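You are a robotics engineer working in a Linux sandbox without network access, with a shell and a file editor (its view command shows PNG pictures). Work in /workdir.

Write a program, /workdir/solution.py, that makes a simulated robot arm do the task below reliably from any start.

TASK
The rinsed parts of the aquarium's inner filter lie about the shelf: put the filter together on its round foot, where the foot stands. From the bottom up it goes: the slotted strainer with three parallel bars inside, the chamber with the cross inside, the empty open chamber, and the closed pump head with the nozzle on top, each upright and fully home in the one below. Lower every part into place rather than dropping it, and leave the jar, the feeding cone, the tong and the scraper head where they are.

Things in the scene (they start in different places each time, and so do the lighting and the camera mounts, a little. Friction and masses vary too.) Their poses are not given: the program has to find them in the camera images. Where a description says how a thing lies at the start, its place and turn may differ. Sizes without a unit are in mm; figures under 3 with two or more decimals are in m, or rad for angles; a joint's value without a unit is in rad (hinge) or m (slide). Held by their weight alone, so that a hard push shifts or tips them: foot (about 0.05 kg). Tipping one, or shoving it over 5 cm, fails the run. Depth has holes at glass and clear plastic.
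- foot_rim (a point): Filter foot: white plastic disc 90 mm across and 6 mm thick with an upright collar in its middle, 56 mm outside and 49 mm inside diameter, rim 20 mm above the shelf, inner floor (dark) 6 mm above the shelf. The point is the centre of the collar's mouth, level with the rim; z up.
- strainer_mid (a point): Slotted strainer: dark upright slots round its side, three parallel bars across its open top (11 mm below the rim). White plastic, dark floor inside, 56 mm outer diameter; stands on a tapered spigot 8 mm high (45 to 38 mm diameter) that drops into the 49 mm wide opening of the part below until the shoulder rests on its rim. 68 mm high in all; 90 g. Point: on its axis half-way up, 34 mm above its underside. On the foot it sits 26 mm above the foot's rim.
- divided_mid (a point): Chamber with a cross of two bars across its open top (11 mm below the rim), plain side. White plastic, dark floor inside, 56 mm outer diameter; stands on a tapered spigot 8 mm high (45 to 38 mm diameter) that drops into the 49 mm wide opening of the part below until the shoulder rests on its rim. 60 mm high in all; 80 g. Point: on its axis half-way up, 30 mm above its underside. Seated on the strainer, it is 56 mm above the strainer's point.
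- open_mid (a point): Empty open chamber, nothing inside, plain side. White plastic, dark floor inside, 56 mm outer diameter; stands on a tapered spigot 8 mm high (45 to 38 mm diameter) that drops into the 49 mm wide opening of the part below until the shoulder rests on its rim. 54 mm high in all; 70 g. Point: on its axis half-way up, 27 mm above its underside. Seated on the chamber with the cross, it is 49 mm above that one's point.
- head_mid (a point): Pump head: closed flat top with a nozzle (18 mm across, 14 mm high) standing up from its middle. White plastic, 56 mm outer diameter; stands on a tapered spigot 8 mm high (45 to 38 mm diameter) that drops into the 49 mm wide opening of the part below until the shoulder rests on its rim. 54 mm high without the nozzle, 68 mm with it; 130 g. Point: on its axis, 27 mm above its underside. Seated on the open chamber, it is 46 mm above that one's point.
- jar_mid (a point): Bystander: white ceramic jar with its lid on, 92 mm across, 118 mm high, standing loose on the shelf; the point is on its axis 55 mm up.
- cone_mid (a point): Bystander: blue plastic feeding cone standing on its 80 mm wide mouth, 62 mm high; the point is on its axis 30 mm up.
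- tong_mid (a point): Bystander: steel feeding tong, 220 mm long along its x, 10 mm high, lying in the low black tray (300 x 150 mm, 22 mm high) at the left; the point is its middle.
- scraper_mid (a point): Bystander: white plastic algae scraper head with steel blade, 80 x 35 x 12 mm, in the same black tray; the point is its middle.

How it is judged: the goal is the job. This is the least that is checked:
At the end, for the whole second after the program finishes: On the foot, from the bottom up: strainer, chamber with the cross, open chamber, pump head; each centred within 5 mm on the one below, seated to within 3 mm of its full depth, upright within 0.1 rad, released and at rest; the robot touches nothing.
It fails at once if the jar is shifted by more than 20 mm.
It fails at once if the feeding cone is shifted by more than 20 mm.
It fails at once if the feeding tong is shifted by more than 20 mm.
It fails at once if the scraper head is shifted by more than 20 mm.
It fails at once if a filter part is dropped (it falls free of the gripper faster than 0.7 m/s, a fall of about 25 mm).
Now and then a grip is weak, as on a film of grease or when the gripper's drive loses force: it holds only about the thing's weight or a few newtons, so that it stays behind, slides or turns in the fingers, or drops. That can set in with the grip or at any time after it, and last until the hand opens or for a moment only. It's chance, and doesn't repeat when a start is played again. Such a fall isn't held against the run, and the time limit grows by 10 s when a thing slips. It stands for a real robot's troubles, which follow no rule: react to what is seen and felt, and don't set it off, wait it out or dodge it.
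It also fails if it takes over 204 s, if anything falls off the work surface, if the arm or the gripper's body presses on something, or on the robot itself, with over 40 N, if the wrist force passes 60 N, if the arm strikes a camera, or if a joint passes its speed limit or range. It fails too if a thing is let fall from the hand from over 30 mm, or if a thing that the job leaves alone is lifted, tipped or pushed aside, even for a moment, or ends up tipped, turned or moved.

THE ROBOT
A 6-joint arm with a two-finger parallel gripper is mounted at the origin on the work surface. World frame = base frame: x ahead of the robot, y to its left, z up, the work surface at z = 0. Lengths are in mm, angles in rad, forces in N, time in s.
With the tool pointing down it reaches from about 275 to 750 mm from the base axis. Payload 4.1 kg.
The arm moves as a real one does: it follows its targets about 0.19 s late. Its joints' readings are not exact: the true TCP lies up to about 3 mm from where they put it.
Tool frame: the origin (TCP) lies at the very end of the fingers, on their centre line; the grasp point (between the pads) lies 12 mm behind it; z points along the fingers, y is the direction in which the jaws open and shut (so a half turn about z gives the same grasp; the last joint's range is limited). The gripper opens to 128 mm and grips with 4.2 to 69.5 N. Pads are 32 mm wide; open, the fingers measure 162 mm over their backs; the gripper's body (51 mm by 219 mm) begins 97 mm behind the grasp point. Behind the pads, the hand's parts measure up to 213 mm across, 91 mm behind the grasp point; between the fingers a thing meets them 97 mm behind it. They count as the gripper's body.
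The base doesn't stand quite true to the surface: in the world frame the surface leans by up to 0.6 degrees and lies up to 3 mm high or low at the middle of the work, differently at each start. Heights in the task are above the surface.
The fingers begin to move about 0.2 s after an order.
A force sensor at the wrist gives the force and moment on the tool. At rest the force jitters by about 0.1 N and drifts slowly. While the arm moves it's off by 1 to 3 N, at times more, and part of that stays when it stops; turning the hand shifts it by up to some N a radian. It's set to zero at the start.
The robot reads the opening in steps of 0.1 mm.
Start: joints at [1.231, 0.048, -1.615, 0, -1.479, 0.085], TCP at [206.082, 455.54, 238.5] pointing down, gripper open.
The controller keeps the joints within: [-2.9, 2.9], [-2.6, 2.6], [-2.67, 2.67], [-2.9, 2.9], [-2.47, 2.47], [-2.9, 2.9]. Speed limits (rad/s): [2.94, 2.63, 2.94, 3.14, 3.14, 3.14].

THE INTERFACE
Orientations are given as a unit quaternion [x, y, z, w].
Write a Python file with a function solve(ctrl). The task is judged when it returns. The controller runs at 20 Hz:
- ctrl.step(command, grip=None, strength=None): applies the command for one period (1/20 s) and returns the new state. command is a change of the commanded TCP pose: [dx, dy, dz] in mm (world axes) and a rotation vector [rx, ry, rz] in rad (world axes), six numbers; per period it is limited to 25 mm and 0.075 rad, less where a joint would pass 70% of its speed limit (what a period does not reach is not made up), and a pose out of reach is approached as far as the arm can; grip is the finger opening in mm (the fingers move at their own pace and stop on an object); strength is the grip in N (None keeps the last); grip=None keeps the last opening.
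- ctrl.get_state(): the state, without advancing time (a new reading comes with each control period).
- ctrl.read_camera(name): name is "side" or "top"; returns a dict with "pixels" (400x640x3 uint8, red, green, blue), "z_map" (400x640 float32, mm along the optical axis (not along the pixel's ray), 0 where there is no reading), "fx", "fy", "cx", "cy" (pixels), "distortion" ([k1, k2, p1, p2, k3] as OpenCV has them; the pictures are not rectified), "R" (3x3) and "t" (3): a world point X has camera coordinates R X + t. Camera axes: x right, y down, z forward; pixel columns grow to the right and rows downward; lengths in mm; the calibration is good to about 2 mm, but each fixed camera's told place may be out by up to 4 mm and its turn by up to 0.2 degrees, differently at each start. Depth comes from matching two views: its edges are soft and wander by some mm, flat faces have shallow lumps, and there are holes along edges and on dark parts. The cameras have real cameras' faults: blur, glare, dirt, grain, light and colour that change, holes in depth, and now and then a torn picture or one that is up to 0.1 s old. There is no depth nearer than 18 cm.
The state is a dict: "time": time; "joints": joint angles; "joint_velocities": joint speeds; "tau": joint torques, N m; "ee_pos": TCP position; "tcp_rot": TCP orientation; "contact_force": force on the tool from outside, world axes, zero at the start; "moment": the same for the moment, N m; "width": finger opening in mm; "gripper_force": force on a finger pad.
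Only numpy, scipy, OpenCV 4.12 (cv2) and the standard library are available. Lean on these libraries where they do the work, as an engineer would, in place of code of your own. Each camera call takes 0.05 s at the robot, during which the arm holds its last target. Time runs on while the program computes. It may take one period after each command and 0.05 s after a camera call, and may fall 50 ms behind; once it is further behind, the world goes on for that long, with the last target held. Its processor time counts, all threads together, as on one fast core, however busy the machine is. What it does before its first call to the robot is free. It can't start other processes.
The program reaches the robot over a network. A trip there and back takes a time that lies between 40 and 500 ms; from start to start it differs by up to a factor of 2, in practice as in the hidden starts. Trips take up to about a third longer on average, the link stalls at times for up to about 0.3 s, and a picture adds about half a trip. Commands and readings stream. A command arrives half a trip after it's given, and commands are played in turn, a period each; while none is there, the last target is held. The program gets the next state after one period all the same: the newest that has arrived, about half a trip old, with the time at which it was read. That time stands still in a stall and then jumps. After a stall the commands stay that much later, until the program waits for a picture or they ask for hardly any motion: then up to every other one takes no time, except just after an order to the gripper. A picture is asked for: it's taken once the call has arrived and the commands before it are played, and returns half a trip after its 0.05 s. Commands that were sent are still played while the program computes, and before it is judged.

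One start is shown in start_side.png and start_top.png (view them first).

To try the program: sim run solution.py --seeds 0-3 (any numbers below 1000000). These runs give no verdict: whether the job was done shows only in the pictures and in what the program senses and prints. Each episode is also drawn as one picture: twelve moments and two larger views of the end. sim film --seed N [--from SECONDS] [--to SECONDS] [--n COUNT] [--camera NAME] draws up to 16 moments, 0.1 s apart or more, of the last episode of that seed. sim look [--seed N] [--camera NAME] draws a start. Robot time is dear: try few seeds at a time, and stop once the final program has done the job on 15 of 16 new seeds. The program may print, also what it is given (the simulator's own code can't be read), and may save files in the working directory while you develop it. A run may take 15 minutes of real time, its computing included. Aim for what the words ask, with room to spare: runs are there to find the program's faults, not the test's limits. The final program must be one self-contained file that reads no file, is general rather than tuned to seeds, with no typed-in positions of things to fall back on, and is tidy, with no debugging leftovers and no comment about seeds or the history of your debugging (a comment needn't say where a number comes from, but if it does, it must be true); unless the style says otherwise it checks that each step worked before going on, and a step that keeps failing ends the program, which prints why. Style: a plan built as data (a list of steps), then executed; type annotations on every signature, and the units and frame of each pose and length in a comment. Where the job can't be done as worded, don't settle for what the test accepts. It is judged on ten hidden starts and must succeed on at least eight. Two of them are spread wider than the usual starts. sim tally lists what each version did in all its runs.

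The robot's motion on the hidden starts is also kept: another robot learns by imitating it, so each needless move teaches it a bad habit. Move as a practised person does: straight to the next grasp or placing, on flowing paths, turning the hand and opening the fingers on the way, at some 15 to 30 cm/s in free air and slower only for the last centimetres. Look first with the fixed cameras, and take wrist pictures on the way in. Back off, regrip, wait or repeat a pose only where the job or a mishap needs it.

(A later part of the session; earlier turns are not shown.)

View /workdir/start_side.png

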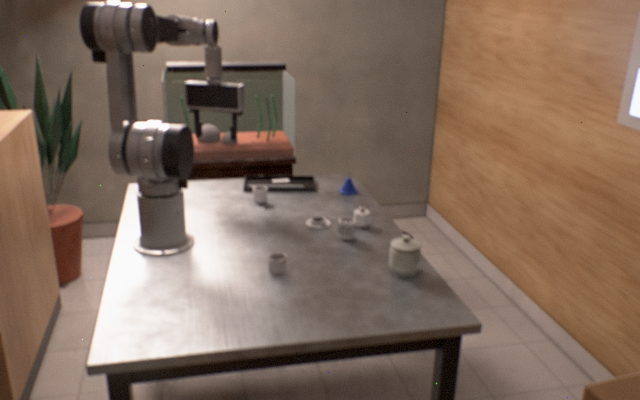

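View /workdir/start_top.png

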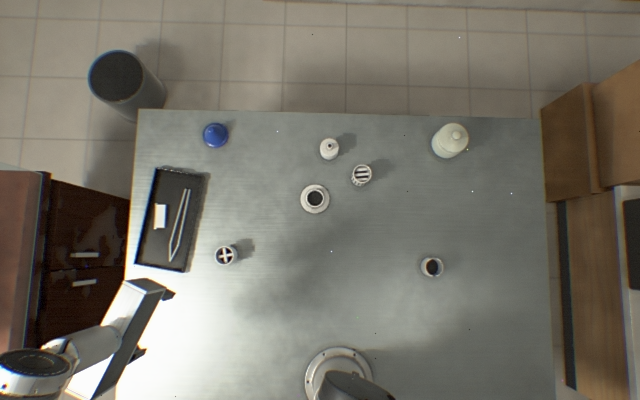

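View /workdir/pics/film_17_3.png

```bash
cd /workdir; python3 dev/l.py data/r218949_11290.pkl 28.6 30; cat > dev/k3.py <<'E'
import pickle,numpy as np
from scipy.spatial.transform import Rotation as Ro
from scipy.optimize import least_squares
np.set_printoptions(precision=3,suppress=True,linewidth=200)
log,pics=pickle.load(open('data/r218949_11290.pkl','rb'))
q=np.array([s['joints'] for s in log]);P=np.array([s['ee_pos'] for s in log]);R=Ro.from_quat([s['tcp_rot'] for s in log])
import itertools
for s4,s6 in itertools.product((1,-1),repeat=2):
    r1=Ro.from_euler('z',q[:,:1]);r2=r1*Ro.from_euler('y',q[:,1:2]);r3=r2*Ro.from_euler('y',-q[:,2:3]);r4=r3*Ro.from_euler('z',s4*q[:,3:4]);r5=r4*Ro.from_euler('y',-q[:,4:5]);r6=r5*Ro.from_euler('z',s6*q[:,5:6])
    d=(r6.inv()*R).as_matrix();print(s4,s6,d.std(0).max())
    if d.std(0).max()<.01:
        print(d.mean(0));A=np.concatenate([np.tile(np.eye(3)[:,2:],(len(q),1,1)),r1.as_matrix()[...,1:2],r2.as_matrix()[...,2:],r3.as_matrix()[...,2:],r4.as_matrix()[...,1:2],r5.as_matrix()[...,2:]],2).reshape(-1,6)
        x=np.linalg.lstsq(A,P.ravel(),rcond=None)[0];print(x,(A@x-P.ravel()).std())
E
python3 dev/k3.py
```

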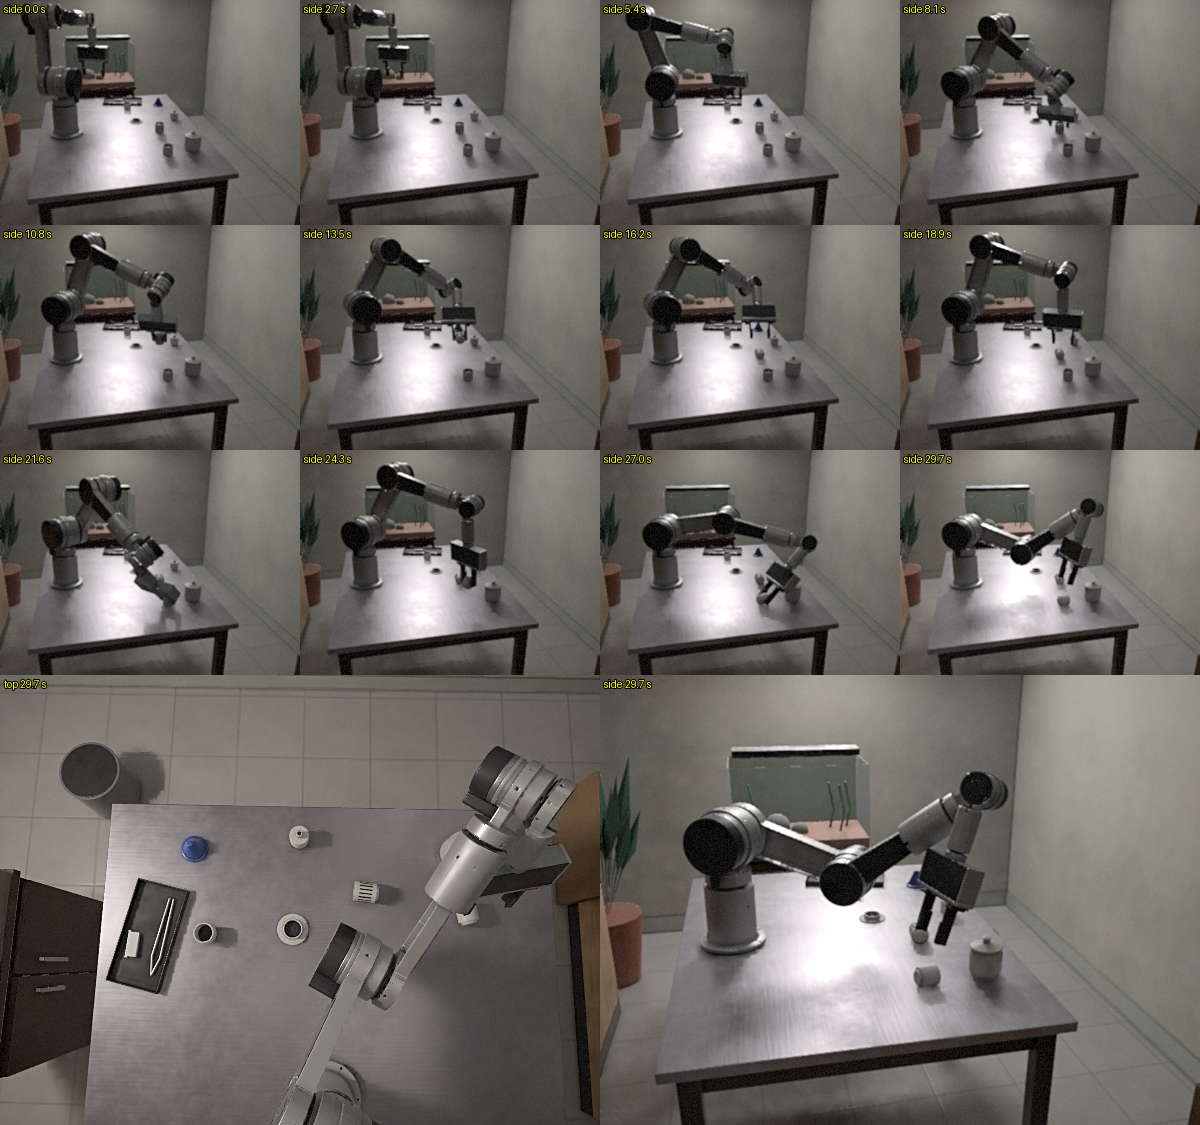

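```text
topple 28.62 [ 529.88 -402.18  140.53] [ 508.08 -394.25  129.11] [ 0.57 -0.28  0.63] [ 149. -787.    9.] None 90.0 0.00
topple 28.65 [ 529.88 -402.18  140.53] [ 508.38 -394.21  130.73] [ 0.4  -0.67  0.21] [ 150. -803.   13.] None 90.0 0.00
topple 28.70 [ 529.88 -402.18  140.53] [ 508.14 -393.81  133.12] [ 0.52  0.05 -0.97] [ 166. -887.   24.] None 90.0 0.00
topple 28.76 [ 529.88 -402.18  140.53] [ 506.64 -392.85  136.26] [ 0.08  0.03 -0.94] [ 188. -852.    9.] None 90.0 0.00
topple 28.81 [ 529.88 -402.18  140.53] [ 505.86 -392.1   139.19] [-0.36  0.02 -0.41] [ 185. -817.  -12.] None 90.0 0.00
topple 28.83 [ 529.88 -402.18  140.53] [ 505.91 -391.86  140.43] [-0.17  0.21 -0.69] [ 192. -820.  -13.] None 90.0 0.00
topple 28.88 [ 529.88 -402.18  140.53] [ 506.56 -391.7   142.06] [ 0.47  0.04 -0.5 ] [ 184. -822.   -4.] None 90.0 0.00
topple 28.93 [ 529.88 -402.18  140.53] [ 507.34 -391.74  142.42] [ 0.24 -0.26 -0.27] [ 174. -823.    8.] None 90.0 0.00
topple 29.03 [ 529.88 -402.18  140.53] [ 507.78 -391.76  140.57] [ 0.46 -0.28 -0.73] [ 198. -837.   -9.] None 90.0 0.00
topple 29.07 [ 529.88 -402.18  140.53] [ 507.51 -391.86  139.89] [ 0.39 -0.51 -0.74] [ 159. -805.   11.] None 90.0 0.00
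topple 29.12 [ 529.88 -402.18  140.53] [ 507.1  -391.85  138.96] [-0.02 -0.42 -0.79] [ 172. -786.    4.] None 90.0 0.00
topple 29.17 [ 529.88 -402.18  140.53] [ 506.84 -391.71  138.3 ] [ 0.42  0.12 -0.95] [ 178. -790.   -5.] None 90.0 0.00
topple 29.22 [ 529.88 -402.18  140.53] [ 506.69 -391.63  138.1 ] [ 0.36 -0.39 -0.95] [ 170. -758.    4.] None 90.0 0.00
topple 29.25 [ 529.88 -402.18  140.53] [ 506.65 -391.61  138.18] [-0.07  0.07 -0.42] [ 150. -726.   -6.] None 90.0 0.00
topple 29.30 [ 529.88 -402.18  140.53] [ 506.62 -391.6   138.45] [-0.12 -0.29  0.01] [ 147. -695.   -0.] None 90.0 0.00
topple 29.35 [ 529.88 -402.18  140.53] [ 506.61 -391.66  138.81] [ 0.47 -0.59 -0.21] [ 133. -656.   -2.] None 90.0 0.00
topple 29.45 [ 529.88 -402.18  140.53] [ 506.5  -391.7   139.23] [ 0.63  0.03 -0.04] [ 127. -603.    4.] None 90.0 0.00
topple 29.45 [ 529.88 -402.18  140.53] [ 506.5  -391.7   139.23] [ 0.63  0.03 -0.04] [ 127. -603.    4.] None 90.0 0.00
topple 29.48 [ 529.88 -402.18  140.53] [ 506.49 -391.66  139.27] [ 0.43  0.12 -0.47] [ 126. -572.    9.] None 90.0 0.00
1 1 1.9970889931059468e-16
[[-1. -0. -0.]
 [ 0. -1.  0.]
 [-0.  0.  1.]]
[317.53  17.42 364.32 482.67 -59.84 398.63] 4.349132944085695e-13
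1 -1 0.7432499536087468
-1 1 0.6736635213689143
-1 -1 0.6736635213689143
```

```bash
cd /workdir; cat > dev/c_arm.py <<'E'


# ---------------------------------------------------------------- moving
# A pose is [x, y, z, yaw, lean]: the TCP (world, mm); the heading (rad) of the tool's x, which
# runs along the pads; and how far (rad) the fingers swing from straight down toward that heading.
PERIOD = 0.05          # s
SPEED = 280.0          # mm/s in free air
ACCELERATION = 700.0   # mm/s^2
JOINT_SPEED = 1.5      # rad/s
LANDING = 5.0          # mm/s allowed per mm that is left of a path
ROUNDING = 35.0        # mm before and after a corner over which it is rounded
AS_LENGTH = np.array([1.0, 1.0, 1.0, 180.0, 330.0])  # mm that a unit of each pose entry counts as
GRIP_FORCE = 9.0       # N: ample for a part, yet it slides in the fingers before a push gets hard
SHUT = 46.0            # mm, opening ordered for a grip; only empty fingers reach it
# The arm's links (mm), fitted to its joint and TCP readings.
SHOULDER, UPPER_ARM, FOREARM, HAND = 317.5, 364.3, 482.7, 398.6
SHOULDER_OFFSET, WRIST_OFFSET = 17.4, -59.8
JOINT_LOW = np.array([-1.5, -0.9, -2.55, -2.2, -2.2, -2.7])   # rad, clear of the limits and of
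JOINT_HIGH = np.array([1.5, 1.3, -0.55, 2.2, -0.45, 2.7])     # a straight elbow or wrist


def orientation(poses: Array) -> Rotation:
    """Tool orientation of one pose or of many."""
    yaw, lean = poses[..., 3], poses[..., 4]
    return Rotation.from_euler("ZXY", np.stack([yaw, np.full_like(yaw, np.pi), lean], -1))


def joints(poses: Array) -> Array:
    """Joint angles (rad) for poses, with the elbow up and the wrist bent as at the start."""
    tool = orientation(poses)
    wrist = poses[:, :3] - tool.apply([0, 0, HAND])
    offset = np.zeros_like(wrist)
    for _ in range(6):  # the wrist's sideways offset turns with joint 4
        x, y, z = (wrist - offset - [0, 0, SHOULDER]).T
        q1 = np.arctan2(y, x) - np.arcsin(SHOULDER_OFFSET / np.maximum(np.hypot(x, y), 50))
        out = x * np.cos(q1) + y * np.sin(q1)
        cosine = (out ** 2 + z ** 2 - UPPER_ARM ** 2 - FOREARM ** 2) / (2 * UPPER_ARM * FOREARM)
        q3 = -np.arccos(np.clip(cosine, -1, 1))
        q2 = np.arctan2(out, z) + np.arctan2(FOREARM * np.sin(q3), UPPER_ARM + FOREARM * np.cos(q3))
        forearm = Rotation.from_euler("ZY", np.c_[q1, q2 - q3])
        m = (forearm.inv() * tool).as_matrix()
        q4 = np.arctan2(m[:, 1, 2], m[:, 0, 2])
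        offset = WRIST_OFFSET * forearm.apply(np.c_[-np.sin(q4), np.cos(q4), 0 * q4])
    q5, q6 = -np.arccos(np.clip(m[:, 2, 2], -1, 1)), np.arctan2(-m[:, 2, 1], m[:, 2, 0])
    return np.c_[q1, q2, q3, q4, q5, q6]


def raised(pose: Array, z: float) -> Array:
    """The pose with its TCP at another z (mm)."""
    return np.r_[pose[:2], z, pose[3:]]


def rounded(corners: list[Array], spacing: float) -> Array:
    """Evenly spaced (mm at most) poses along straight legs whose corners are rounded."""
    kept, last = [corners[0] * AS_LENGTH], corners[-1] * AS_LENGTH
    for corner in np.array(corners)[1:-1] * AS_LENGTH:
        if min(np.linalg.norm(corner - kept[-1]), np.linalg.norm(corner - last)) > 2:
            kept.append(corner)
    kept.append(last)
    points, t = [kept[0]], np.linspace(0, 1, 80)[:, None]
    for before, corner, after in zip(kept, kept[1:], kept[2:]):
        a, b = (corner + (end - corner) * min(0.5, ROUNDING / np.linalg.norm(end - corner))
                for end in (before, after))
        points.append((1 - t) ** 2 * a + 2 * t * (1 - t) * corner + t ** 2 * b)
    points = np.vstack(points + [last])
    along = np.r_[0, np.cumsum(np.linalg.norm(np.diff(points, axis=0), axis=1))]
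    even = np.linspace(0, along[-1], int(along[-1] / spacing) + 5)
    return np.stack([np.interp(even, along, axis) for axis in points.T], 1) / AS_LENGTH


def trajectory(corners: list[Array], end_speed: float) -> Array:
    """One pose per period along the corners, from rest to end_speed (mm/s)."""
    path = rounded(corners, 1.0)
    strides = np.gradient(path * AS_LENGTH, axis=0)
    step = max(np.linalg.norm(strides[0]), 1e-6)
    along = step * np.arange(len(path))
    bend = np.linalg.norm(np.gradient(strides, axis=0), axis=1) / step ** 2
    joint_stride = abs(np.gradient(joints(path), axis=0)).max(1)
    speed = np.min([np.full(len(path), SPEED), np.sqrt(1.5 * ACCELERATION / (bend + 1e-9)),
                    np.maximum(JOINT_SPEED * step / (joint_stride + 1e-9), 30.0),
                    25.0 + LANDING * along[::-1]], axis=0)
    speed[0], speed[-1] = 0.0, end_speed
    gain = 2 * ACCELERATION * along
    squared = np.minimum.accumulate(speed ** 2 - gain) + gain
    squared = np.minimum.accumulate((squared + gain)[::-1])[::-1] - gain
    speed = np.sqrt(np.maximum(squared, 0))
    times = np.r_[0, np.cumsum(2 * step / (speed[1:] + speed[:-1] + 1e-9))]
    ticks = np.linspace(0, times[-1], int(times[-1] / PERIOD) + 2)[1:]
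    return np.stack([np.interp(ticks, times, axis) for axis in path.T], 1)

E
python3 - <<'E'
s=open('/workdir/dev/d_arm.py').read()
s='''
class Arm:
    """The robot, with the pose it was last ordered to and the readings it has sent."""

    def __init__(self, ctrl: Any) -> None:
        self.ctrl = ctrl
        self.state = ctrl.get_state()
        self.readings = [self.state]
        x_axis = Rotation.from_quat(self.state["tcp_rot"]).apply([1, 0, 0])
        self.pose = np.r_[self.state["ee_pos"], np.arctan2(x_axis[1], x_axis[0]), 0.0]
        self.strength = GRIP_FORCE  # N

    def step(self, pose: Array | None = None, grip: float | None = None) -> None:
        """Order a pose and a finger opening (mm) for one period; None keeps the last."""
        pose = self.pose if pose is None else pose
        turn = (orientation(pose) * orientation(self.pose).inv()).as_rotvec()
        self.state = self.ctrl.step(np.r_[pose[:3] - self.pose[:3], turn], grip, self.strength)
        self.pose = np.array(pose, float)
        self.readings.append(self.state)

    def wait(self, done: Callable[[], bool], seconds: float) -> bool:
        """Hold still until done(), for some seconds at most; tells whether it came about."""
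        for _ in range(int(seconds / PERIOD)):
            if done():
                return True
            self.step()
        return done()

    def settle(self) -> None:
        """Wait until the readings show the arm at rest after the last order."""
        start = self.state["time"]
        self.wait(lambda: self.state["time"] - start > 0.5 and np.ptp(
            [s["ee_pos"] for s in self.readings[-5:]], axis=0).max() < 0.3, 2.0)

    def move(self, corners: list[Array], grip: float | None = None) -> None:
        """Move the empty hand along corner poses; the fingers go to grip (mm) on the way."""
        poses = trajectory([self.pose, *corners], 0.0)
        for i, pose in enumerate(poses):
            self.step(pose, grip if i == len(poses) // 3 else None)

    def carry(self, corners: list[Array], end_speed: float) -> None:
        """Move a held part along corner poses, and brake if it gets lost."""
        for pose in trajectory([self.pose, *corners], end_speed):
            stride = pose - self.pose
            self.step(pose)
            if not self.holding():
                for share in (0.8, 0.6, 0.4, 0.2):
                    self.step(self.pose + share * raised(stride, max(stride[2], 0.0)))
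            self.mind_grip()

    def holding(self) -> bool:
        return bool(self.state["width"] > SHUT + 4)

    def mind_grip(self) -> None:
        """Squeeze harder for as long as the pads' force falls short; give up on a lost part."""
        if not self.holding():
            raise Mishap("the part has slipped out of the fingers")
        if self.state["gripper_force"] < 0.6 * GRIP_FORCE:
            self.strength = 4 * GRIP_FORCE
        elif self.state["gripper_force"] > 2 * GRIP_FORCE:
            self.strength = GRIP_FORCE

    def shut(self) -> list[dict[str, Any]]:
        """Shut the fingers gently on a part, afresh if the grip is weak; the first try's readings."""
        tries = []
        for _ in range(3):
            first = len(self.readings)
            for width in [*np.arange(self.state["width"] - 1.5, 2 * RADIUS - 3, -1.5), SHUT]:
                self.step(grip=float(width))
            firm = self.wait(lambda: self.state["gripper_force"] > 0.8 * GRIP_FORCE, 1.2)
            tries.append(self.readings[first:])
            if abs(self.state["width"] - 2 * RADIUS) > 4:
                raise Mishap("the fingers did not shut round the part")
            if firm:
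                self.pose[:3] = self.state["ee_pos"]
                return tries[0]
            self.let_go()
        raise Mishap("the grip stays weak")

    def let_go(self) -> None:
        self.strength = GRIP_FORCE
        self.step(grip=2 * RADIUS + 18)
        if not self.wait(lambda: self.state["width"] > 2 * RADIUS + 5, 2.0):
            raise Failure("the fingers do not open")

    def lower(self, expected: float) -> Contact | None:
        """Creep down until the held part meets something, near the TCP z expected (mm)."""
        first = len(self.readings)
        free = np.median([s["contact_force"][2] for s in self.readings[-20:]])
        for floor in (expected - 2.0, expected - 7.0):  # a first floor bounds the overshoot
            for _ in range(max(int((self.pose[2] - floor) / (CREEP * PERIOD)), 0) + 14):
                self.step(raised(self.pose, max(self.pose[2] - CREEP * PERIOD, floor)))
                self.mind_grip()
                z = self.state["ee_pos"][2]
                if z - self.pose[2] < 12 and self.state["contact_force"][2] - free > TOUCH:
                    self.step(raised(self.pose, z - 0.3))
                    return Contact(float(z), first, float(free))
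        return None

    def lever(self, contact: Contact) -> Array:
        """Where (world xy from the hand's axis, mm) a contact pushes on the part's underside."""
        readings = self.readings[contact.first:]
        force = np.array([s["contact_force"] for s in readings])
        moment = 1000 * np.array([s["moment"] for s in readings])  # N mm
        loaded = force[:, 2] - contact.free > TOUCH
        onset = int(np.argmax(loaded))
        before = np.s_[max(onset - 6, 0):max(onset - 2, 1)]
        f = force[loaded][:5].mean(0) - force[before].mean(0)
        m = moment[loaded][:5].mean(0) - moment[before].mean(0)
        depth = SENSOR + GRASP
        return np.array([-m[1] - depth * f[0], m[0] - depth * f[1]]) / max(f[2], TOUCH)

    def look(self, count: int, plane: Array | None = None) -> View:
        """Take pictures with the top camera."""
        view = View([self.ctrl.read_camera("top") for _ in range(count)], plane)
        self.state = self.ctrl.get_state()
        return view


def first_touch(readings: list[dict[str, Any]], across: Array) -> tuple[float, float]:
    """How far (mm) along across a part stood from the fingers' middle, and the uncertainty (mm).

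    The opening at the first touch gives the distance, the moment on the wrist gives the side.
    """
    pad = np.array([s["gripper_force"] for s in readings])
    width = np.array([s["width"] for s in readings])
    push = np.array([s["moment"] for s in readings])[:, :2] @ [across[1], -across[0]]  # N m
    first = int(np.argmax(pad > 0.01))
    if first < 3:
        return 0.0, 10.0
    distance = max((width[first - 1] + width[first]) / 2 - width[-1], 0.0) / 2
    pushing = (pad > 0.01) & (pad < 1.0) & (width > width[-1] + 0.5)
    side = 0.0
    if pushing.any():
        signal = push[pushing].mean() - push[max(first - 4, 0):first].mean()
        typical, noise = 0.03, 0.008  # N m
        side = np.tanh(signal * typical / (noise ** 2 * (1 + 1 / pushing.sum())))
        print("   sig", round(signal, 3), pushing.sum(), round(distance, 2))  #DBG
    return float(distance * side), float(np.hypot(distance * np.sqrt(1 - side ** 2), 0.8))


'''+s[s.index("class Offset"):]
s='''
# ---------------------------------------------------------------- the robot
GRASP = 22.0     # mm, fingertips above a standing part's underside
SENSOR = 228.0   # mm from the fingertips to the force sensor
CREEP = 10.0     # mm/s while feeling for contact
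TOUCH = 2.5      # N that count as contact


@dataclass
class Contact:
    z: float      # mm, the TCP's z when it was felt
    first: int    # index of the reading with which the creep began
    free: float   # N, the vertical force before it

'''+s
open('/workdir/dev/d_arm.py','w').write(s)
E
cat > dev/e_plan.py <<'E'

# ---------------------------------------------------------------- planning motions
PAD = 16.0            # mm, half the width of a finger
FINGER = 17.0         # mm, thickness of a finger
PAD_DEPTH = 12.0      # mm from the fingertips back to the grasp point
OPEN = 88.0           # mm, the widest opening used
BODY = (30.0, 110.0)  # mm, half sizes of the gripper's body along the tool's x and y
BODY_RISE = 103.0     # mm from the fingertips back to the gripper's body
CLEARANCE = 28.0      # mm kept over whatever is passed
INNER_REACH = 320.0   # mm from the base axis that paths keep
HOVER = 13.0          # mm above its resting place at which a part slows to a creep
# Balls that cover the open hand and the wrist: radius -> centres, tool frame, mm.
BALLS = {20.0: [(0, y, z) for y in (-50, 50) for z in (-12, -45, -75)] + [(0, 0, -12)],
         34.0: [(0, y, z) for y in (-80, -40, 0, 40, 80) for z in (-130, -175)],
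         55.0: [(0, 0, -240), (0, 0, -310)],
         110.0: [(0, 0, -HAND)]}


def route(start: Array, goal: Array, heights: Array, hang: float, lead: float) -> list[Array]:
    """Corner poses from start to goal: a string pulled taut over a map of heights (mm).

    hang: how far (mm) the load reaches below the fingertips; lead: least final descent (mm).
    """
    count = int(np.linalg.norm(goal[:2] - start[:2]) / 8) + 2
    share = np.linspace(0, 1, count)
    track = start + share[:, None] * (goal - start)
    radius = np.linalg.norm(track[:, :2], axis=1)
    via = int(radius.argmin())
    if radius[via] < INNER_REACH and 3 < via < count - 4:
        push = track[via, :2] * (INNER_REACH / radius[via] - 1)
        track[:, :2] += np.interp(share, [0, share[via], 1], [0, 1, 0])[:, None] * push
    else:
        via = 0
    tall = heights[heights > 0]
    distance = cdist(track[:, :2], CELLS[heights > 0])
    under = np.where(distance < OPEN / 2 + FINGER, tall + hang,
                     np.where(distance < BODY[1] + 15, tall - BODY_RISE, 0))
    need = np.maximum(under.max(1, initial=0), hang + 12) + CLEARANCE
    need[0], need[-1] = max(need[0], start[2]), max(need[-1], goal[2] + lead)
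    knots = [0]
    while knots[-1] < count - 1:
        i = knots[-1]
        rise = (need[i + 1:] - need[i]) / (share[i + 1:] - share[i])
        knots.append(count - 1 - int(rise[::-1].argmax()))
    track[:, 2] = np.interp(share, share[knots], need[knots])
    return [*track[sorted({*knots, via})], goal]


def roomy_yaw(now: float, sites: list[tuple[Array, float, Array]]) -> float:
    """The yaw (rad) nearest to now that leaves the upright hand room at all the sites.

    A site is the TCP's xy (mm), the fingertips' height (mm) and a map of the heights around.
    """
    yaws = now + np.radians(np.arange(-180, 181, 5))
    room = np.full(len(yaws), 18.0)  # mm; more than this is not worth turning for
    for xy, tips, heights in sites:
        near = np.linalg.norm(CELLS - xy, axis=-1) < 150
        for half_x, half_y, lowest in ((PAD, OPEN / 2 + FINGER, tips - 10),
                                       (*BODY, tips + BODY_RISE - 25)):
            cells = CELLS[near & (heights > lowest)] - xy
            x, y = abs(cells @ unit(yaws)) - half_x, abs(cells @ unit(yaws + np.pi / 2)) - half_y
            gap = np.hypot(np.maximum(x, 0), np.maximum(y, 0)) + np.minimum(np.maximum(x, y), 0)
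            room = np.minimum(room, gap.min(0, initial=np.inf))
        room[abs(yaws - np.arctan2(xy[1], xy[0])) > 2.5] = -np.inf  # the last joint's range
    print("  YAW", round(yaws[np.argmax(room - 4.0 * abs(yaws - now))], 2), room[np.argmax(room - 4.0 * abs(yaws - now))].round(1))  #DBG
    return float(yaws[np.argmax(room - 4.0 * abs(yaws - now))])


class Space:
    """Tells which leaning poses the arm can take without touching what a map of heights shows."""

    def __init__(self, heights: Array) -> None:
        self.distance = GRID * ndimage.distance_transform_edt(heights == 0)  # mm to the nearest thing
        self.floors = {}
        for radius in BALLS:
            size = 2 * int((radius + 6) / GRID) + 1
            disc = cv2.getStructuringElement(cv2.MORPH_ELLIPSE, (size, size))
            self.floors[radius] = cv2.dilate(np.where(heights > 0, heights + 12, 0), disc)

    def allows(self, poses: Array) -> Array:
        """For each pose, whether it is within easy reach and free."""
        q, tool = joints(poses), orientation(poses)
        free = ((q > JOINT_LOW) & (q < JOINT_HIGH)).all(1)
        for radius, centres in BALLS.items():
            for centre in centres:
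                p = poses[:, :3] + tool.apply(centre)
                free &= p[:, 2] - radius > self.floors[radius][cell_of(p[:, :2])]
                free &= (np.linalg.norm(p[:, :2], axis=1) - radius > 170) & (abs(p[:, 1]) < 580)
        return free

    def bridge(self, start: Array, goal: Array) -> list[Array] | None:
        """Corner poses that lead up, across and down to goal, if there is a free way."""
        for z in (120.0, 180.0, 260.0):
            corners = [raised(start, max(z, start[2])), raised(goal, max(z, goal[2])), goal]
            path = rounded([start, *corners], 15.0)
            if self.allows(path).all() and abs(np.diff(joints(path), axis=0)).max() < 0.5:
                return corners
        return None

    def open_spots(self, near: Array) -> list[Array]:
        """A few places (world xy, mm) with much room round them, the nearest first."""
        reach = np.linalg.norm(CELLS, axis=-1)
        handy = (reach > 420) & (reach < 600) & (abs(CELLS[..., 1]) < 0.7 * CELLS[..., 0])
        score = np.minimum(self.distance, 150) - 0.1 * np.linalg.norm(CELLS - near, axis=-1)
        return peaks(np.where(handy & (self.distance > 70), score + 100, 0), 0.0, 4)


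def plan_turn(name: str, centre: Array, axis: Array, start: Array, heights: Array,
              shelf_z: Callable[[Array], float]) -> tuple[list[Array], list[Array]]:
    """Corner poses to a fallen part, and on from there to where it rests a quarter turn further.

    centre: the part's middle (world, mm); axis: unit vector from its spigot to its top.  A part on
    its head is laid down, a lying one stood up, or, if the hand cannot lean over it, moved.
    """
    space = Space(heights)
    yaws = np.radians(np.arange(-180, 181, 20))
    if abs(axis[2]) > 0.5:
        choices = [[(yaw, -np.pi / 4, np.pi / 2) for yaw in yaws]]
    else:
        heading = np.arctan2(axis[1], axis[0])
        sides = [(heading + k * np.pi, (-1.0) ** k) for k in range(-2, 3)]
        choices = [[(yaw, -sign * lean, sign * np.pi / 2) for yaw, sign in sides
                    for lean in np.radians([45, 35, 25])],
                   [(yaw, lean, 0.0) for yaw, _ in sides for lean in np.radians([0, -25, 25])]]
    spots = space.open_spots(centre[:2])
    for grasps in choices:
        options = []
        for yaw, lean, turn in grasps:
            grasp = np.r_[centre, yaw, lean]
            up = np.array([0.0, 0.0, 1.0])
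            later_up = np.r_[np.sin(turn) * unit(yaw), np.cos(turn)]
            grasp[:3] += 4.0 * (up + later_up) + orientation(grasp).apply([0, 0, PAD_DEPTH])
            if not space.allows(grasp[None])[0]:
                continue
            stands = bool(later_up @ axis > 0.5)
            for spot in [centre[:2]] * stands + spots:
                rest = np.r_[spot, shelf_z(spot) + (HEIGHT[name] / 2 if stands else RADIUS)]
                ends = np.array([np.r_[rest, end_yaw, lean + turn] for end_yaw in yaws])
                change = orientation(ends) * orientation(grasp).inv()
                ends[:, :3] += change.apply(grasp[:3] - centre)
                radial = abs(change.apply(axis)[:, :2] @ spot) / np.linalg.norm(spot)
                cost = (np.linalg.norm((ends - grasp) * AS_LENGTH, axis=1) + 900 * radial
                        + 600 * abs(abs(lean) - abs(turn) / 2) + 80 * abs(yaw - start[3]))
                options += [(cost[i], grasp, ends[i]) for i in np.flatnonzero(space.allows(ends))]
        for _, grasp, end in sorted(options, key=lambda option: option[0])[:40]:
            there, over = space.bridge(start, grasp), space.bridge(grasp, end)
            if there and over and space.bridge(end, np.r_[end[:2], 180.0, end[3], 0.0]):
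                return there, over
    raise Failure(f"the fallen {name} lies where the hand cannot take it")

E
cat > dev/f_job.py <<'E'

# ---------------------------------------------------------------- the job
ROUNDS = 8          # looks at the scene after which the job is given up
DEADLINE = 175.0    # s after which no new round is begun
PARK = 1.15         # rad, bearing at which the arm leaves the top camera a free view


def seat_height(level: int) -> float:
    """Height (mm) of the underside of the part at a level of the stack (0: on the foot)."""
    return HEIGHT["foot"] - SPIGOT + sum(HEIGHT[name] - SPIGOT for name in PARTS[:level])


@dataclass
class Hold:
    """How the part in the hand was taken."""
    seen: Array   # mm, the part's xy according to the camera
    hand: Array   # mm, the TCP's xy when the fingers shut
    along: Array  # unit xy vector along the pads, in which the fingers do not centre the part


@dataclass
class Job:
    """What is known about the scene, and the steps that change it."""
    arm: Arm
    offset: Offset = field(default_factory=Offset)
    view: View | None = None      # the last survey
    foot: Array | None = None     # mm, camera xy of the stack's axis at the shelf
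    stacked: int = 0              # parts that are home on the foot
    loose: dict[str, Sighting] = field(default_factory=dict)
    clutter: Array | None = None  # map of the heights (mm) of all other things
    hold: Hold | None = None
    doubt: bool = False           # the last part was not clearly felt to go home
    done: bool = False

    def on_axis(self, height: float) -> Array:
        """Camera xy (mm) of the stack's axis, which is square to the shelf, at a height (mm)."""
        return self.foot - self.view.plane[:2] * height

    def obstacles(self, *without: str) -> Array:
        """Map of the heights (mm) of everything on the shelf but the named parts or "stack"."""
        heights = self.clutter.copy()
        things = [(s.xy, RADIUS + 12 * s.fallen, s.lift + HEIGHT[n] + NOZZLE * (n == "pump head"))
                  for n, s in self.loose.items() if n not in without]
        if "stack" not in without:
            top = seat_height(self.stacked) + SPIGOT + NOZZLE * (self.stacked == len(PARTS))
            things += [(self.foot, RADIUS, top), (self.foot, FOOT_RADIUS, FOOT_PLATE)]
        for xy, radius, height in things:
            inside = np.linalg.norm(CELLS - xy, axis=-1) < radius
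            heights[inside] = np.maximum(heights[inside], height)
        return heights

    # -- looking

    def survey(self) -> None:
        """Find the foot, what is on it, and every other part; from both sides if need be."""
        for attempt in range(3):
            if attempt == 2:
                self.park(-np.sign(self.arm.pose[1]))
            missing = self.take_stock(self.arm.look(3))
            if not missing:
                return
        raise Failure(f"cannot find the {' or the '.join(missing)}")

    def take_stock(self, view: View) -> list[str]:
        """Read the scene from a view; returns the names of the things that it does not show."""
        self.view, loose, level = view, {}, 0
        if self.foot is not None:
            top = view.relief[np.linalg.norm(CELLS - self.foot, axis=-1) < RADIUS + 4].max()
            level = int(np.argmin([abs(seat_height(k) - top) for k in range(len(PARTS) + 1)]))
        self.stacked, self.doubt = level, False
        if level == 0:
            foot = find_foot(view)
            if foot.misfit > WORST_FIT["foot"]:
                return ["foot"]
            self.foot = foot.xy
        elif self.top_is_home(view) is False:
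            self.stacked, lift = level - 1, seat_height(level - 1)
            loose[PARTS[level - 1]] = Sighting(self.on_axis(lift), 1.0, lift)
        places = [xy for xy in part_candidates(view) if np.linalg.norm(xy - self.foot) > 45]
        self.loose = loose | find_parts(view, PARTS[level:], places)
        print("SURVEY", round(self.arm.state["time"], 1), level, self.foot, len(places), {n: (s.xy, round(s.misfit, 2), s.axis) for n, s in self.loose.items()})  #DBG
        known = [(self.foot, RADIUS + 8, seat_height(self.stacked) + SPIGOT)]
        known += [(s.xy, RADIUS + 12 * s.fallen, s.lift + HEIGHT[n]) for n, s in self.loose.items()]
        self.clutter = map_clutter(view, known)
        return [name for name in PARTS[level:] if name not in self.loose]

    def top_is_home(self, view: View) -> bool | None:
        """Whether the stack's top part is seen square in its place; None if the arm hides it."""
        name, lift = PARTS[self.stacked - 1], seat_height(self.stacked - 1)
        rim = lift + HEIGHT[name]
        expected = self.on_axis(rim)
        inside = np.linalg.norm(CELLS - expected, axis=-1) < RADIUS + 10
        if np.mean(view.map_at(view.valid & (view.height > rim + 50), rim)[inside]) > 0.03:
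            return None
        sighting = fit_standing(view, name, expected, lift)
        print("  STACK", name, sighting.xy - expected, round(sighting.misfit, 2))  #DBG
        if sighting.misfit > WORST_FIT[name] + 0.08 or np.linalg.norm(sighting.xy - expected) > 4.5:
            return False
        self.foot = self.foot + sighting.xy - expected
        return True

    def inspect(self) -> None:
        """Check by eye that the finished stack stands true."""
        if not self.top_is_home(self.arm.look(1, self.view.plane)):
            raise Mishap("the pump head is not seen square on the stack")
        self.done = True

    # -- stacking

    def reach(self, name: str) -> None:
        """Bring the open fingers round a standing part."""
        arm, part = self.arm, self.loose[name]
        own = (name, "stack") if part.lift else (name,)
        yaw = roomy_yaw(arm.pose[3], [
            (part.xy, part.lift + GRASP, self.obstacles(*own)),
            (self.foot, seat_height(self.stacked) + GRASP, self.obstacles(name, "stack"))])
        margin = 3 + 3 * self.offset.sigma(part.xy, unit(yaw + np.pi / 2))
        opening = OPEN if part.lift else float(np.clip(2 * (RADIUS + margin), 74.0, OPEN))
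        goal = np.r_[part.xy + self.offset.at(part.xy),
                     self.view.shelf_z(part.xy) + part.lift + GRASP, yaw, 0.0]
        arm.move(route(arm.pose, goal, self.obstacles(), 0.0, 50.0), opening)
        if self.doubt and self.top_is_home(arm.look(1, self.view.plane)) is False:
            raise Mishap(f"the {PARTS[self.stacked - 1]} is not home")

    def grip(self, name: str) -> None:
        """Take the part; the finger that touches it first tells how far off the camera is."""
        arm, part = self.arm, self.loose[name]
        readings = arm.shut()
        del self.loose[name]
        self.hold = Hold(part.xy, arm.pose[:2], unit(arm.pose[3]))
        if not part.lift:
            across = unit(arm.pose[3] + np.pi / 2)
            shift, sigma = first_touch(readings, across)
            print("  TOUCH", name, round(shift, 2), round(sigma, 2), "e_n", (across @ (self.hold.hand - part.xy) + shift).round(2))  #DBG
            self.offset.update((across @ Offset.basis(part.xy))[None],
                               np.array([across @ (self.hold.hand - part.xy) + shift]), sigma)

    def seat_terms(self) -> tuple[Array, Array]:
        """The TCP's xy (mm) that seats the held part is base + rows @ the offset's state."""
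        hold, along = self.hold, np.outer(self.hold.along, self.hold.along)
        base = self.on_axis(seat_height(self.stacked)) - along @ (hold.seen - hold.hand)
        return base, Offset.basis(self.foot, True) - along @ Offset.basis(hold.seen)

    def seat_z(self) -> float:
        """The TCP's z (mm) with the held part home."""
        return self.view.shelf_z(self.foot) + seat_height(self.stacked) + GRASP

    def carry(self, name: str) -> None:
        """Take the held part to just above the stack, with the hand turned as it was."""
        base, rows = self.seat_terms()
        goal = np.r_[base + rows @ self.offset.x, self.seat_z() + HOVER, self.arm.pose[3:]]
        self.arm.carry(route(self.arm.pose, goal, self.obstacles(), GRASP + 8, 40.0), CREEP)

    def seat(self, name: str) -> None:
        """Lower the held part until it is felt to be home, easing it off the rim if it lands there."""
        arm, expected = self.arm, self.seat_z()
        for attempt in range(4):
            contact = arm.lower(expected)
            early = np.inf if contact is None else contact.z - expected
            print("  SEAT", name, round(early, 2), "t", arm.state["time"])  #DBG
            self.doubt = attempt > 0 or abs(early) > SPIGOT / 2
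            if not SPIGOT / 2 < early < 2 * SPIGOT:  # no rim at this height
                return
            arm.settle()
            lever = arm.lever(contact)
            print("  LEVER", lever)  #DBG
            if np.linalg.norm(lever) < 10:  # borne all round: it hangs low in the fingers
                return
            expected = min(s["ee_pos"][2] for s in arm.readings[contact.first:]) - SPIGOT
            above = raised(arm.pose, contact.z + 3)
            arm.carry([above, above - np.r_[4.5 * lever / np.linalg.norm(lever), 0, 0, 0]], 0.0)
            arm.settle()
        raise Failure(f"the {name} does not go into the part below")

    def release(self, name: str) -> None:
        """Let go of the seated part; that it went in here says something about the camera, too."""
        self.arm.let_go()
        base, rows = self.seat_terms()
        self.offset.update(rows, self.arm.pose[:2] - base, 2.0)
        self.hold, self.stacked = None, self.stacked + 1

    def withdraw(self) -> None:
        """Swing the arm up and aside, out of the top camera's view of the stack."""
        side = 1.0 if self.foot[1] > self.view.eye[1] else -1.0
        bearing = np.clip(np.arctan2(self.foot[1], self.foot[0]) + 0.55 * side, -1.25, 1.25)
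        yaw = np.clip(self.arm.pose[3], bearing - 2.4, bearing + 2.4)
        goal = np.r_[460.0 * unit(bearing), 270.0, yaw, 0.0]
        self.arm.move(route(self.arm.pose, goal, self.obstacles(), 0.0, 0.0))

    # -- after a mishap

    def park(self, side: float) -> None:
        """Take the empty hand to one side (1: left, -1: right), for a look at the whole shelf."""
        arm, bearing = self.arm, side * PARK
        if arm.pose[4] != 0:
            upright = np.r_[arm.pose[:2], 180.0, arm.pose[3], 0.0]
            arm.move(Space(self.obstacles(*self.loose)).bridge(arm.pose, upright)
                     or [raised(arm.pose, 260.0), raised(upright, 260.0)])
        goal = np.r_[500.0 * unit(bearing), 300.0, bearing, 0.0]
        heights = self.clutter if self.foot is None else self.obstacles()
        corners = route(raised(arm.pose, max(arm.pose[2], 110.0)), goal, heights, 0.0, 0.0)
        arm.move(corners)

    def stand_clear(self) -> None:
        """Open the hand and get out of the camera's way."""
        self.arm.let_go()
        self.park(1.0 if self.arm.pose[1] > 0 else -1.0)

    def fetch(self, corners: list[Array]) -> None:
        """Go along corner poses to a fallen part and take it."""
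        self.arm.move(corners, OPEN)
        self.arm.shut()

    def set_down(self, corners: list[Array]) -> None:
        """Carry the held part along corner poses and lower it on to the shelf."""
        end = corners[-1]
        self.arm.carry([*corners[:-1], raised(end, end[2] + HOVER)], 0.0)
        self.arm.settle()
        self.arm.wait(lambda: False, 0.5)
        c = self.arm.lower(end[2] - 2)
        print("  DOWN", None if c is None else c.z - end[2])  #DBG


@dataclass(frozen=True)
class Step:
    action: Callable[..., None]  # a method of Job
    args: tuple[Any, ...] = ()


def make_plan(job: Job) -> list[Step]:
    """The steps that follow from a survey: see to a fallen part, or else finish the stack."""
    for name, part in job.loose.items():
        if part.fallen:
            rest = RADIUS if abs(part.axis[2]) < 0.5 else HEIGHT[name] / 2
            centre = np.r_[part.xy + job.offset.at(part.xy), job.view.shelf_z(part.xy) + rest]
            there, over = plan_turn(name, centre, part.axis, job.arm.pose, job.obstacles(name),
                                    job.view.shelf_z)
            print("  TURN", name, there[-1], over[-1])  #DBG
            return [Step(Job.fetch, (there,)), Step(Job.set_down, (over,)), Step(Job.stand_clear)]
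    per_part = (Job.reach, Job.grip, Job.carry, Job.seat, Job.release)
    steps = [Step(action, (name,)) for name in PARTS[job.stacked:] for action in per_part]
    return steps + [Step(Job.withdraw)] * bool(steps) + [Step(Job.inspect)]


def solve(ctrl: Any) -> None:
    """Survey, plan and act until the filter stands, or say why it cannot be done."""
    job = Job(Arm(ctrl))
    try:
        for _ in range(ROUNDS):
            job.survey()
            try:
                for step in make_plan(job):
                    step.action(job, *step.args)
            except Mishap as mishap:
                print(f"At {job.arm.state['time']:.1f} s {mishap}; taking a fresh look.")
                job.stand_clear()
            if job.done:
                print("The filter is put together.")
                return
            if job.arm.state["time"] > DEADLINE:
                raise Failure("there is no time for another try")
        raise Failure("too many tries have gone wrong")
    except Failure as failure:
        print(f"Stopped: {failure}.")
E
python3 - <<'E'
import re
s=open('/workdir/dev/d_arm.py').read()
s=s.replace("    def sigma(self",'''    def at(self, xy: Array) -> Array:
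        """The best estimate of the shift (mm) at a place."""
        return self.basis(xy) @ self.x

    def sigma(self''')
open('/workdir/dev/d_arm.py','w').write(s)
s=open('/workdir/dev/a_head.py').read()
s=s.replace("field, replace","field").replace("from scipy.spatial.transform","from scipy.spatial.distance import cdist\nfrom scipy.spatial.transform")
open('/workdir/dev/a_head.py','w').write(s)
s=open('/workdir/dev/b_see.py').read()
a=s.index("@dataclass\nclass Sighting");b=s.index("def shading")
s=s[:a]+'''@dataclass
class Sighting:
    xy: Array          # mm, the thing's middle as the camera places it
    misfit: float      # share of the picture's contrast that the thing's model leaves unexplained
    lift: float = 0.0  # mm, height of its underside
    axis: Array = field(default_factory=UP.copy)  # unit vector from its spigot to its top

    @property
    def fallen(self) -> bool:
        return bool(self.axis[2] < 0.5)


'''+s[b:]
s=s.replace("names: list[str], places","names: tuple[str, ...], places").replace("    if not places:","    if not places or not names:")
s+='''

def map_clutter(view: View, known: list[tuple[Array, float, float]]) -> Array:
    """Map of the heights (mm) of all but the known things, each given as xy, radius, height (mm)."""
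    heights = np.where(view.relief > 8, view.relief, 0)
    for xy, radius, height in known:  # its soft edges smear a thing along the camera's rays
        behind = (xy - view.eye[:2]) * height / view.eye[2]
        along = np.clip((CELLS - xy) @ behind / (behind @ behind + 1e-9), 0, 1)
        heights[np.linalg.norm(CELLS - xy - along[..., None] * behind, axis=-1) < radius + 11] = 0
    # Depth shows the tray's thin wall too low and in pieces, so long low things are filled in.
    low = (heights > 0) & ~ndimage.binary_dilation(heights > 30, iterations=8)
    blobs, count = ndimage.label(ndimage.binary_dilation(low, iterations=6))
    filled = np.zeros(heights.shape, np.uint8)
    for blob in range(1, count + 1):
        cells = np.argwhere(low & (blobs == blob))[:, ::-1].astype(np.int32)
        if len(cells) > 40:
            cv2.fillConvexPoly(filled, cv2.convexHull(cells), TRAY)
    return np.maximum(np.where(heights > 14, heights, 0), filled).astype(np.float32)
'''
open('/workdir/dev/b_see.py','w').write(s)
s=open('/workdir/dev/a_head.py').read()
s=s.replace("HEIGHT = {","TRAY = 22            # height of the tray\nHEIGHT = {").replace("working area\n","working area\nUP = np.array([0.0, 0.0, 1.0])\n")
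open('/workdir/dev/a_head.py','w').write(s)
s=open('/workdir/dev/e_plan.py').read()
s=s.replace("            up = np.array([0.0, 0.0, 1.0])\n","").replace("(up + later_up)","(UP + later_up)")
open('/workdir/dev/e_plan.py','w').write(s)
E
rm dev/e_job.py; cat > dev/mk.sh <<'E'
cd /workdir; cat dev/a_head.py dev/b_see.py dev/c_arm.py dev/d_arm.py dev/e_plan.py dev/f_job.py > dev/sol.py; cat dev/sol.py dev/z_log.py > dev/run.py; grep -v '#DBG' dev/sol.py > solution.py
E
sh dev/mk.sh; cat > dev/t2.py <<'E'
import sys,pickle,glob,time;sys.path.insert(0,'/workdir/dev')
from sol import *
np.set_printoptions(precision=2,suppress=True,linewidth=200)
log,pics=pickle.load(open('data/r218949_11290.pkl','rb'))
for s in log[:420:40]:
    R=Rotation.from_quat(s['tcp_rot']);y=R.apply([0,1,0]);yaw=np.arctan2(y[0],-y[1]);z=R.apply([0,0,1]);p=np.r_[s['ee_pos'],yaw,np.arctan2(z[:2]@unit(yaw),-z[2])]
    print(joints(p[None])[0]-s['joints'])
class C:
    def __init__(s,d): s.d=d;s.i=0
    def get_state(s): return s.d['s']
    def read_camera(s,n): s.i+=1;return s.d['top'][s.i%3]
ims=[]
for f in sorted(glob.glob('data/c*.pkl')):
    j=Job(Arm(C(pickle.load(open(f,'rb')))));j.survey();r=j.obstacles()
    im=cv2.applyColorMap(np.clip(r*2,0,255).astype(np.uint8),cv2.COLORMAP_TURBO);im[r==0]=0;ims.append(im[::-1,::-1])
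    for n,s in j.loose.items():
        t=time.process_time()
        try: a,b=plan_turn(n,np.r_[s.xy,28],np.r_[unit(np.random.rand()*7),0],j.arm.pose,j.obstacles(n),j.view.shelf_z);print('   ',a[-1],b[-1],round(time.process_time()-t,2))
        except Failure as e: print(e,s.xy)
cv2.imwrite('pics/m.png',np.vstack([np.hstack(ims[i*3:i*3+3]) for i in range(4)]))
E
OMP_NUM_THREADS=1 python3 dev/t2.py | cut -c1-150
```

View /workdir/pics/m.png

```text
[-0. -0. -0.  0. -0. -0.]
[-0.  0.  0.  0. -0. -0.]
[-0.  0.  0. -0. -0.  0.]
[ 0.  0.  0. -0. -0.  0.]
[ 0.    0.    0.01 -0.   -0.    0.01]
[-0.  0.  0.  0. -0. -0.]
[-0.  0.  0.  0. -0. -0.]
[ 0. -0. -0. -0.  0.  0.]
[-0.  0.  0.  0. -0. -0.]
[-0. -0. -0.  0.  0. -0.]
[ 0.  0.  0. -0. -0.  0.]
SURVEY 0.0 0 [463.28 210.09] 4 {'strainer': (array([549.41,  54.13]), 0.44, array([0., 0., 1.])), 'cross chamber': (array([ 636.58, -112.56]), 0.35, a
the fallen strainer lies where the hand cannot take it [549.41  54.13]
    [ 636.31 -117.04   23.51    1.51   -0.79] [ 637.36 -108.14   25.74    1.4     0.79] 0.62
    [ 469.72 -247.03   24.     -0.28    0.  ] [ 471.   -248.     23.39    1.05    0.  ] 2.16
    [524.07 -38.3   24.     2.42   0.  ] [477.   -89.    24.47   1.4    0.  ] 0.57
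SURVEY 0.0 0 [498.71 194.7 ] 4 {'strainer': (array([ 395.32, -184.73]), 0.43, array([0., 0., 1.])), 'cross chamber': (array([ 547.81, -165.5 ]), 0.32,
    [ 395.43 -189.21   23.51    1.6    -0.79] [ 394.54 -180.31   28.05    1.75    0.79] 0.69
    [ 544.25 -168.23   23.51    0.65   -0.79] [ 551.25 -162.62   22.65    0.7     0.79] 0.78
    [477.04 375.95  23.51   2.22   0.79] [483.21 369.5   22.42   2.44  -0.79] 0.76
    [539.5   -9.48  23.51   2.29  -0.79] [533.12  -3.21  20.39   2.44   0.79] 0.64
SURVEY 0.0 0 [ 635.53 -184.22] 4 {'strainer': (array([546.57, 266.85]), 0.31, array([0., 0., 1.])), 'cross chamber': (array([476.86, -17.55]), 0.3, ar
    [547.54 267.32  21.12   0.45   0.44] [480.73 293.42  34.44  -0.7   -1.13] 0.31
    [474.08 -21.06  23.51   0.9   -0.79] [479.1  -13.66  24.07   1.05   0.79] 0.66
    [ 459.55 -167.85   23.51   -0.59   -0.79] [ 465.52 -174.22   19.61   -1.05    0.79] 0.53
    [657.63 137.68  24.    -0.36   0.  ] [591.   103.    23.65  -1.4    0.  ] 0.55
SURVEY 0.0 0 [ 417.73 -326.08] 4 {'strainer': (array([512.58, 389.77]), 0.49, array([0., 0., 1.])), 'cross chamber': (array([428.6 ,  91.25]), 0.27, a
    [512.79 388.72  21.12   1.76  -0.44] [511.39 396.54  35.57   1.75   1.13] 0.38
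    [424.11  91.15  23.51   0.02  -0.79] [432.03  88.36  29.12  -0.7    0.79] 0.46
    [636.47 189.73  24.    -0.21   0.  ] [594.    82.    26.54  -1.4    0.  ] 0.68
    [648.91 -75.37  22.17   0.89  -0.61] [653.63 -68.08  26.51   1.05   0.96] 0.52
SURVEY 0.0 0 [473.05 -98.26] 4 {'strainer': (array([471.6 , 355.63]), 0.46, array([0., 0., 1.])), 'cross chamber': (array([ 355.25, -293.33]), 0.36, a
    [471.28 360.1   23.51   1.64   0.79] [471.78 260.58  30.55   1.75  -0.79] 0.7
    [ 352.92 -297.17   23.51    1.02   -0.79] [ 357.49 -289.45   27.01    1.05    0.79] 0.71
    [647.44   3.08  23.51   2.55  -0.79] [594.76  55.88  23.19   2.09   0.79] 0.64
    [ 604.03 -241.5    23.51    1.54   -0.79] [ 604.93 -232.6    23.22    1.4     0.79] 0.63
SURVEY 0.0 0 [532.62 327.98] 4 {'strainer': (array([ 417.93, -251.24]), 0.48, array([0., 0., 1.])), 'cross chamber': (array([531.76, -81.54]), 0.33, a
    [ 417.93 -251.24   24.      1.59    0.  ] [ 417.   -251.     23.36    1.05    0.  ] 2.49
    [532.78 -81.88  21.12  -0.32   0.44] [503.56 -32.05  26.86  -1.05  -1.13] 0.46
    [ 682.83 -198.25   23.51    0.82    0.79] [ 677.53 -205.42   19.98    1.05   -0.79] 0.69
    [628.61 195.05  23.51   1.65   0.79] [629.75 186.16  18.76   1.75  -0.79] 0.69
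SURVEY 0.0 0 [ 371.12 -405.31] 4 {'strainer': (array([426.55, -55.07]), 0.43, array([0., 0., 1.])), 'cross chamber': (array([602.78, -65.63]), 0.31, a
    [426.55 -55.07  24.     0.06   0.  ] [414.   -86.    24.51   1.4    0.  ] 0.47
    [602.71 -61.15  23.51   1.59   0.79] [605.02 -69.52  26.24   2.09  -0.79] 0.78
    [567.1  190.73  23.51   2.3    0.79] [570.44 187.12  22.13   2.44  -0.79] 0.77
    [561.55  13.7   21.12  -0.35   0.44] [ 505.19 -208.23   27.11   -1.75   -1.13] 0.43
SURVEY 0.0 0 [580.3  273.89] 4 {'strainer': (array([ 448.65, -189.14]), 0.47, array([0., 0., 1.])), 'cross chamber': (array([584.68, 176.04]), 0.29, a
    [ 448.65 -189.14   24.     -0.4     0.  ] [ 408.   -242.     24.88    1.05    0.  ] 2.22
    [583.08 173.64  22.17   0.98  -0.61] [587.6  181.08  28.48   1.05   0.96] 0.53
    [ 654.29 -111.61   24.      2.4     0.  ] [ 585.   -131.     26.02    1.4     0.  ] 2.78
    [481.19 -36.26  22.17   2.41  -0.61] [484.53 -13.25  25.15   2.44   0.96] 0.54
SURVEY 0.0 0 [ 532.06 -353.82] 4 {'strainer': (array([443.6 , 214.88]), 0.36, array([0., 0., 1.])), 'cross chamber': (array([422.99, -83.45]), 0.3, ar
    [439.66 217.03  23.51   2.64   0.79] [447.81 213.35  29.     2.79  -0.79] 0.8
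    [423.32 -87.92  23.51   1.64  -0.79] [422.22 -79.03  24.22   1.75   0.79] 0.85
    [585.24 239.33  21.12   0.75   0.44] [ 359.12 -251.     24.36    0.     -1.13] 0.46
    [585.63 -24.27  23.51   2.2   -0.79] [580.75 -16.75  20.85   2.09   0.79] 0.69
SURVEY 0.0 0 [538.77  48.43] 4 {'strainer': (array([ 517.08, -185.51]), 0.4, array([0., 0., 1.])), 'cross chamber': (array([365.38, 410.71]), 0.34, ar
    [ 517.08 -185.51   24.      0.86    0.  ] [ 477.   -218.     25.12    1.05    0.  ] 2.66
the fallen cross chamber lies where the hand cannot take it [365.38 410.71]
    [ 599.93 -348.55   23.51    0.52    0.79] [ 485.56 -343.88   24.29    0.7    -0.79] 0.67
    [654.71 271.05  24.     0.77   0.  ] [516.   280.    22.83   2.09   0.  ] 0.55
SURVEY 0.0 0 [428.14  27.96] 4 {'strainer': (array([ 496.8 , -310.75]), 0.49, array([0., 0., 1.])), 'cross chamber': (array([404.82, 252.33]), 0.31, a
    [ 496.8  -310.75   24.      0.54    0.  ] [ 474.   -266.     19.14    1.05    0.  ] 2.89
    [402.28 248.63  23.51   0.97  -0.79] [443.24 220.88  24.85   1.05   0.79] 0.64
    [ 675.01 -200.67   23.51    1.87   -0.79] [ 674.47 -191.96   18.37    1.4     0.79] 0.75
    [611.33 255.92  24.     0.19   0.  ] [552.   235.    23.55  -1.05   0.  ] 0.49
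SURVEY 0.0 0 [415.99 264.64] 4 {'strainer': (array([ 345.55, -366.69]), 0.42, array([0., 0., 1.])), 'cross chamber': (array([644.55,  40.65]), 0.29, a
    [ 341.7  -364.38   23.51   -0.54   -0.79] [ 349.76 -368.22   35.11   -0.35    0.79] 0.59
    [645.14  43.47  22.17   1.37   0.61] [643.54  34.91  29.74   1.4   -0.96] 0.68
the fallen open chamber lies where the hand cannot take it [608.08 -38.16]
    [ 468.89 -137.97   23.51   -0.68   -0.79] [ 474.62 -144.68   26.32   -1.05    0.79] 0.5
```

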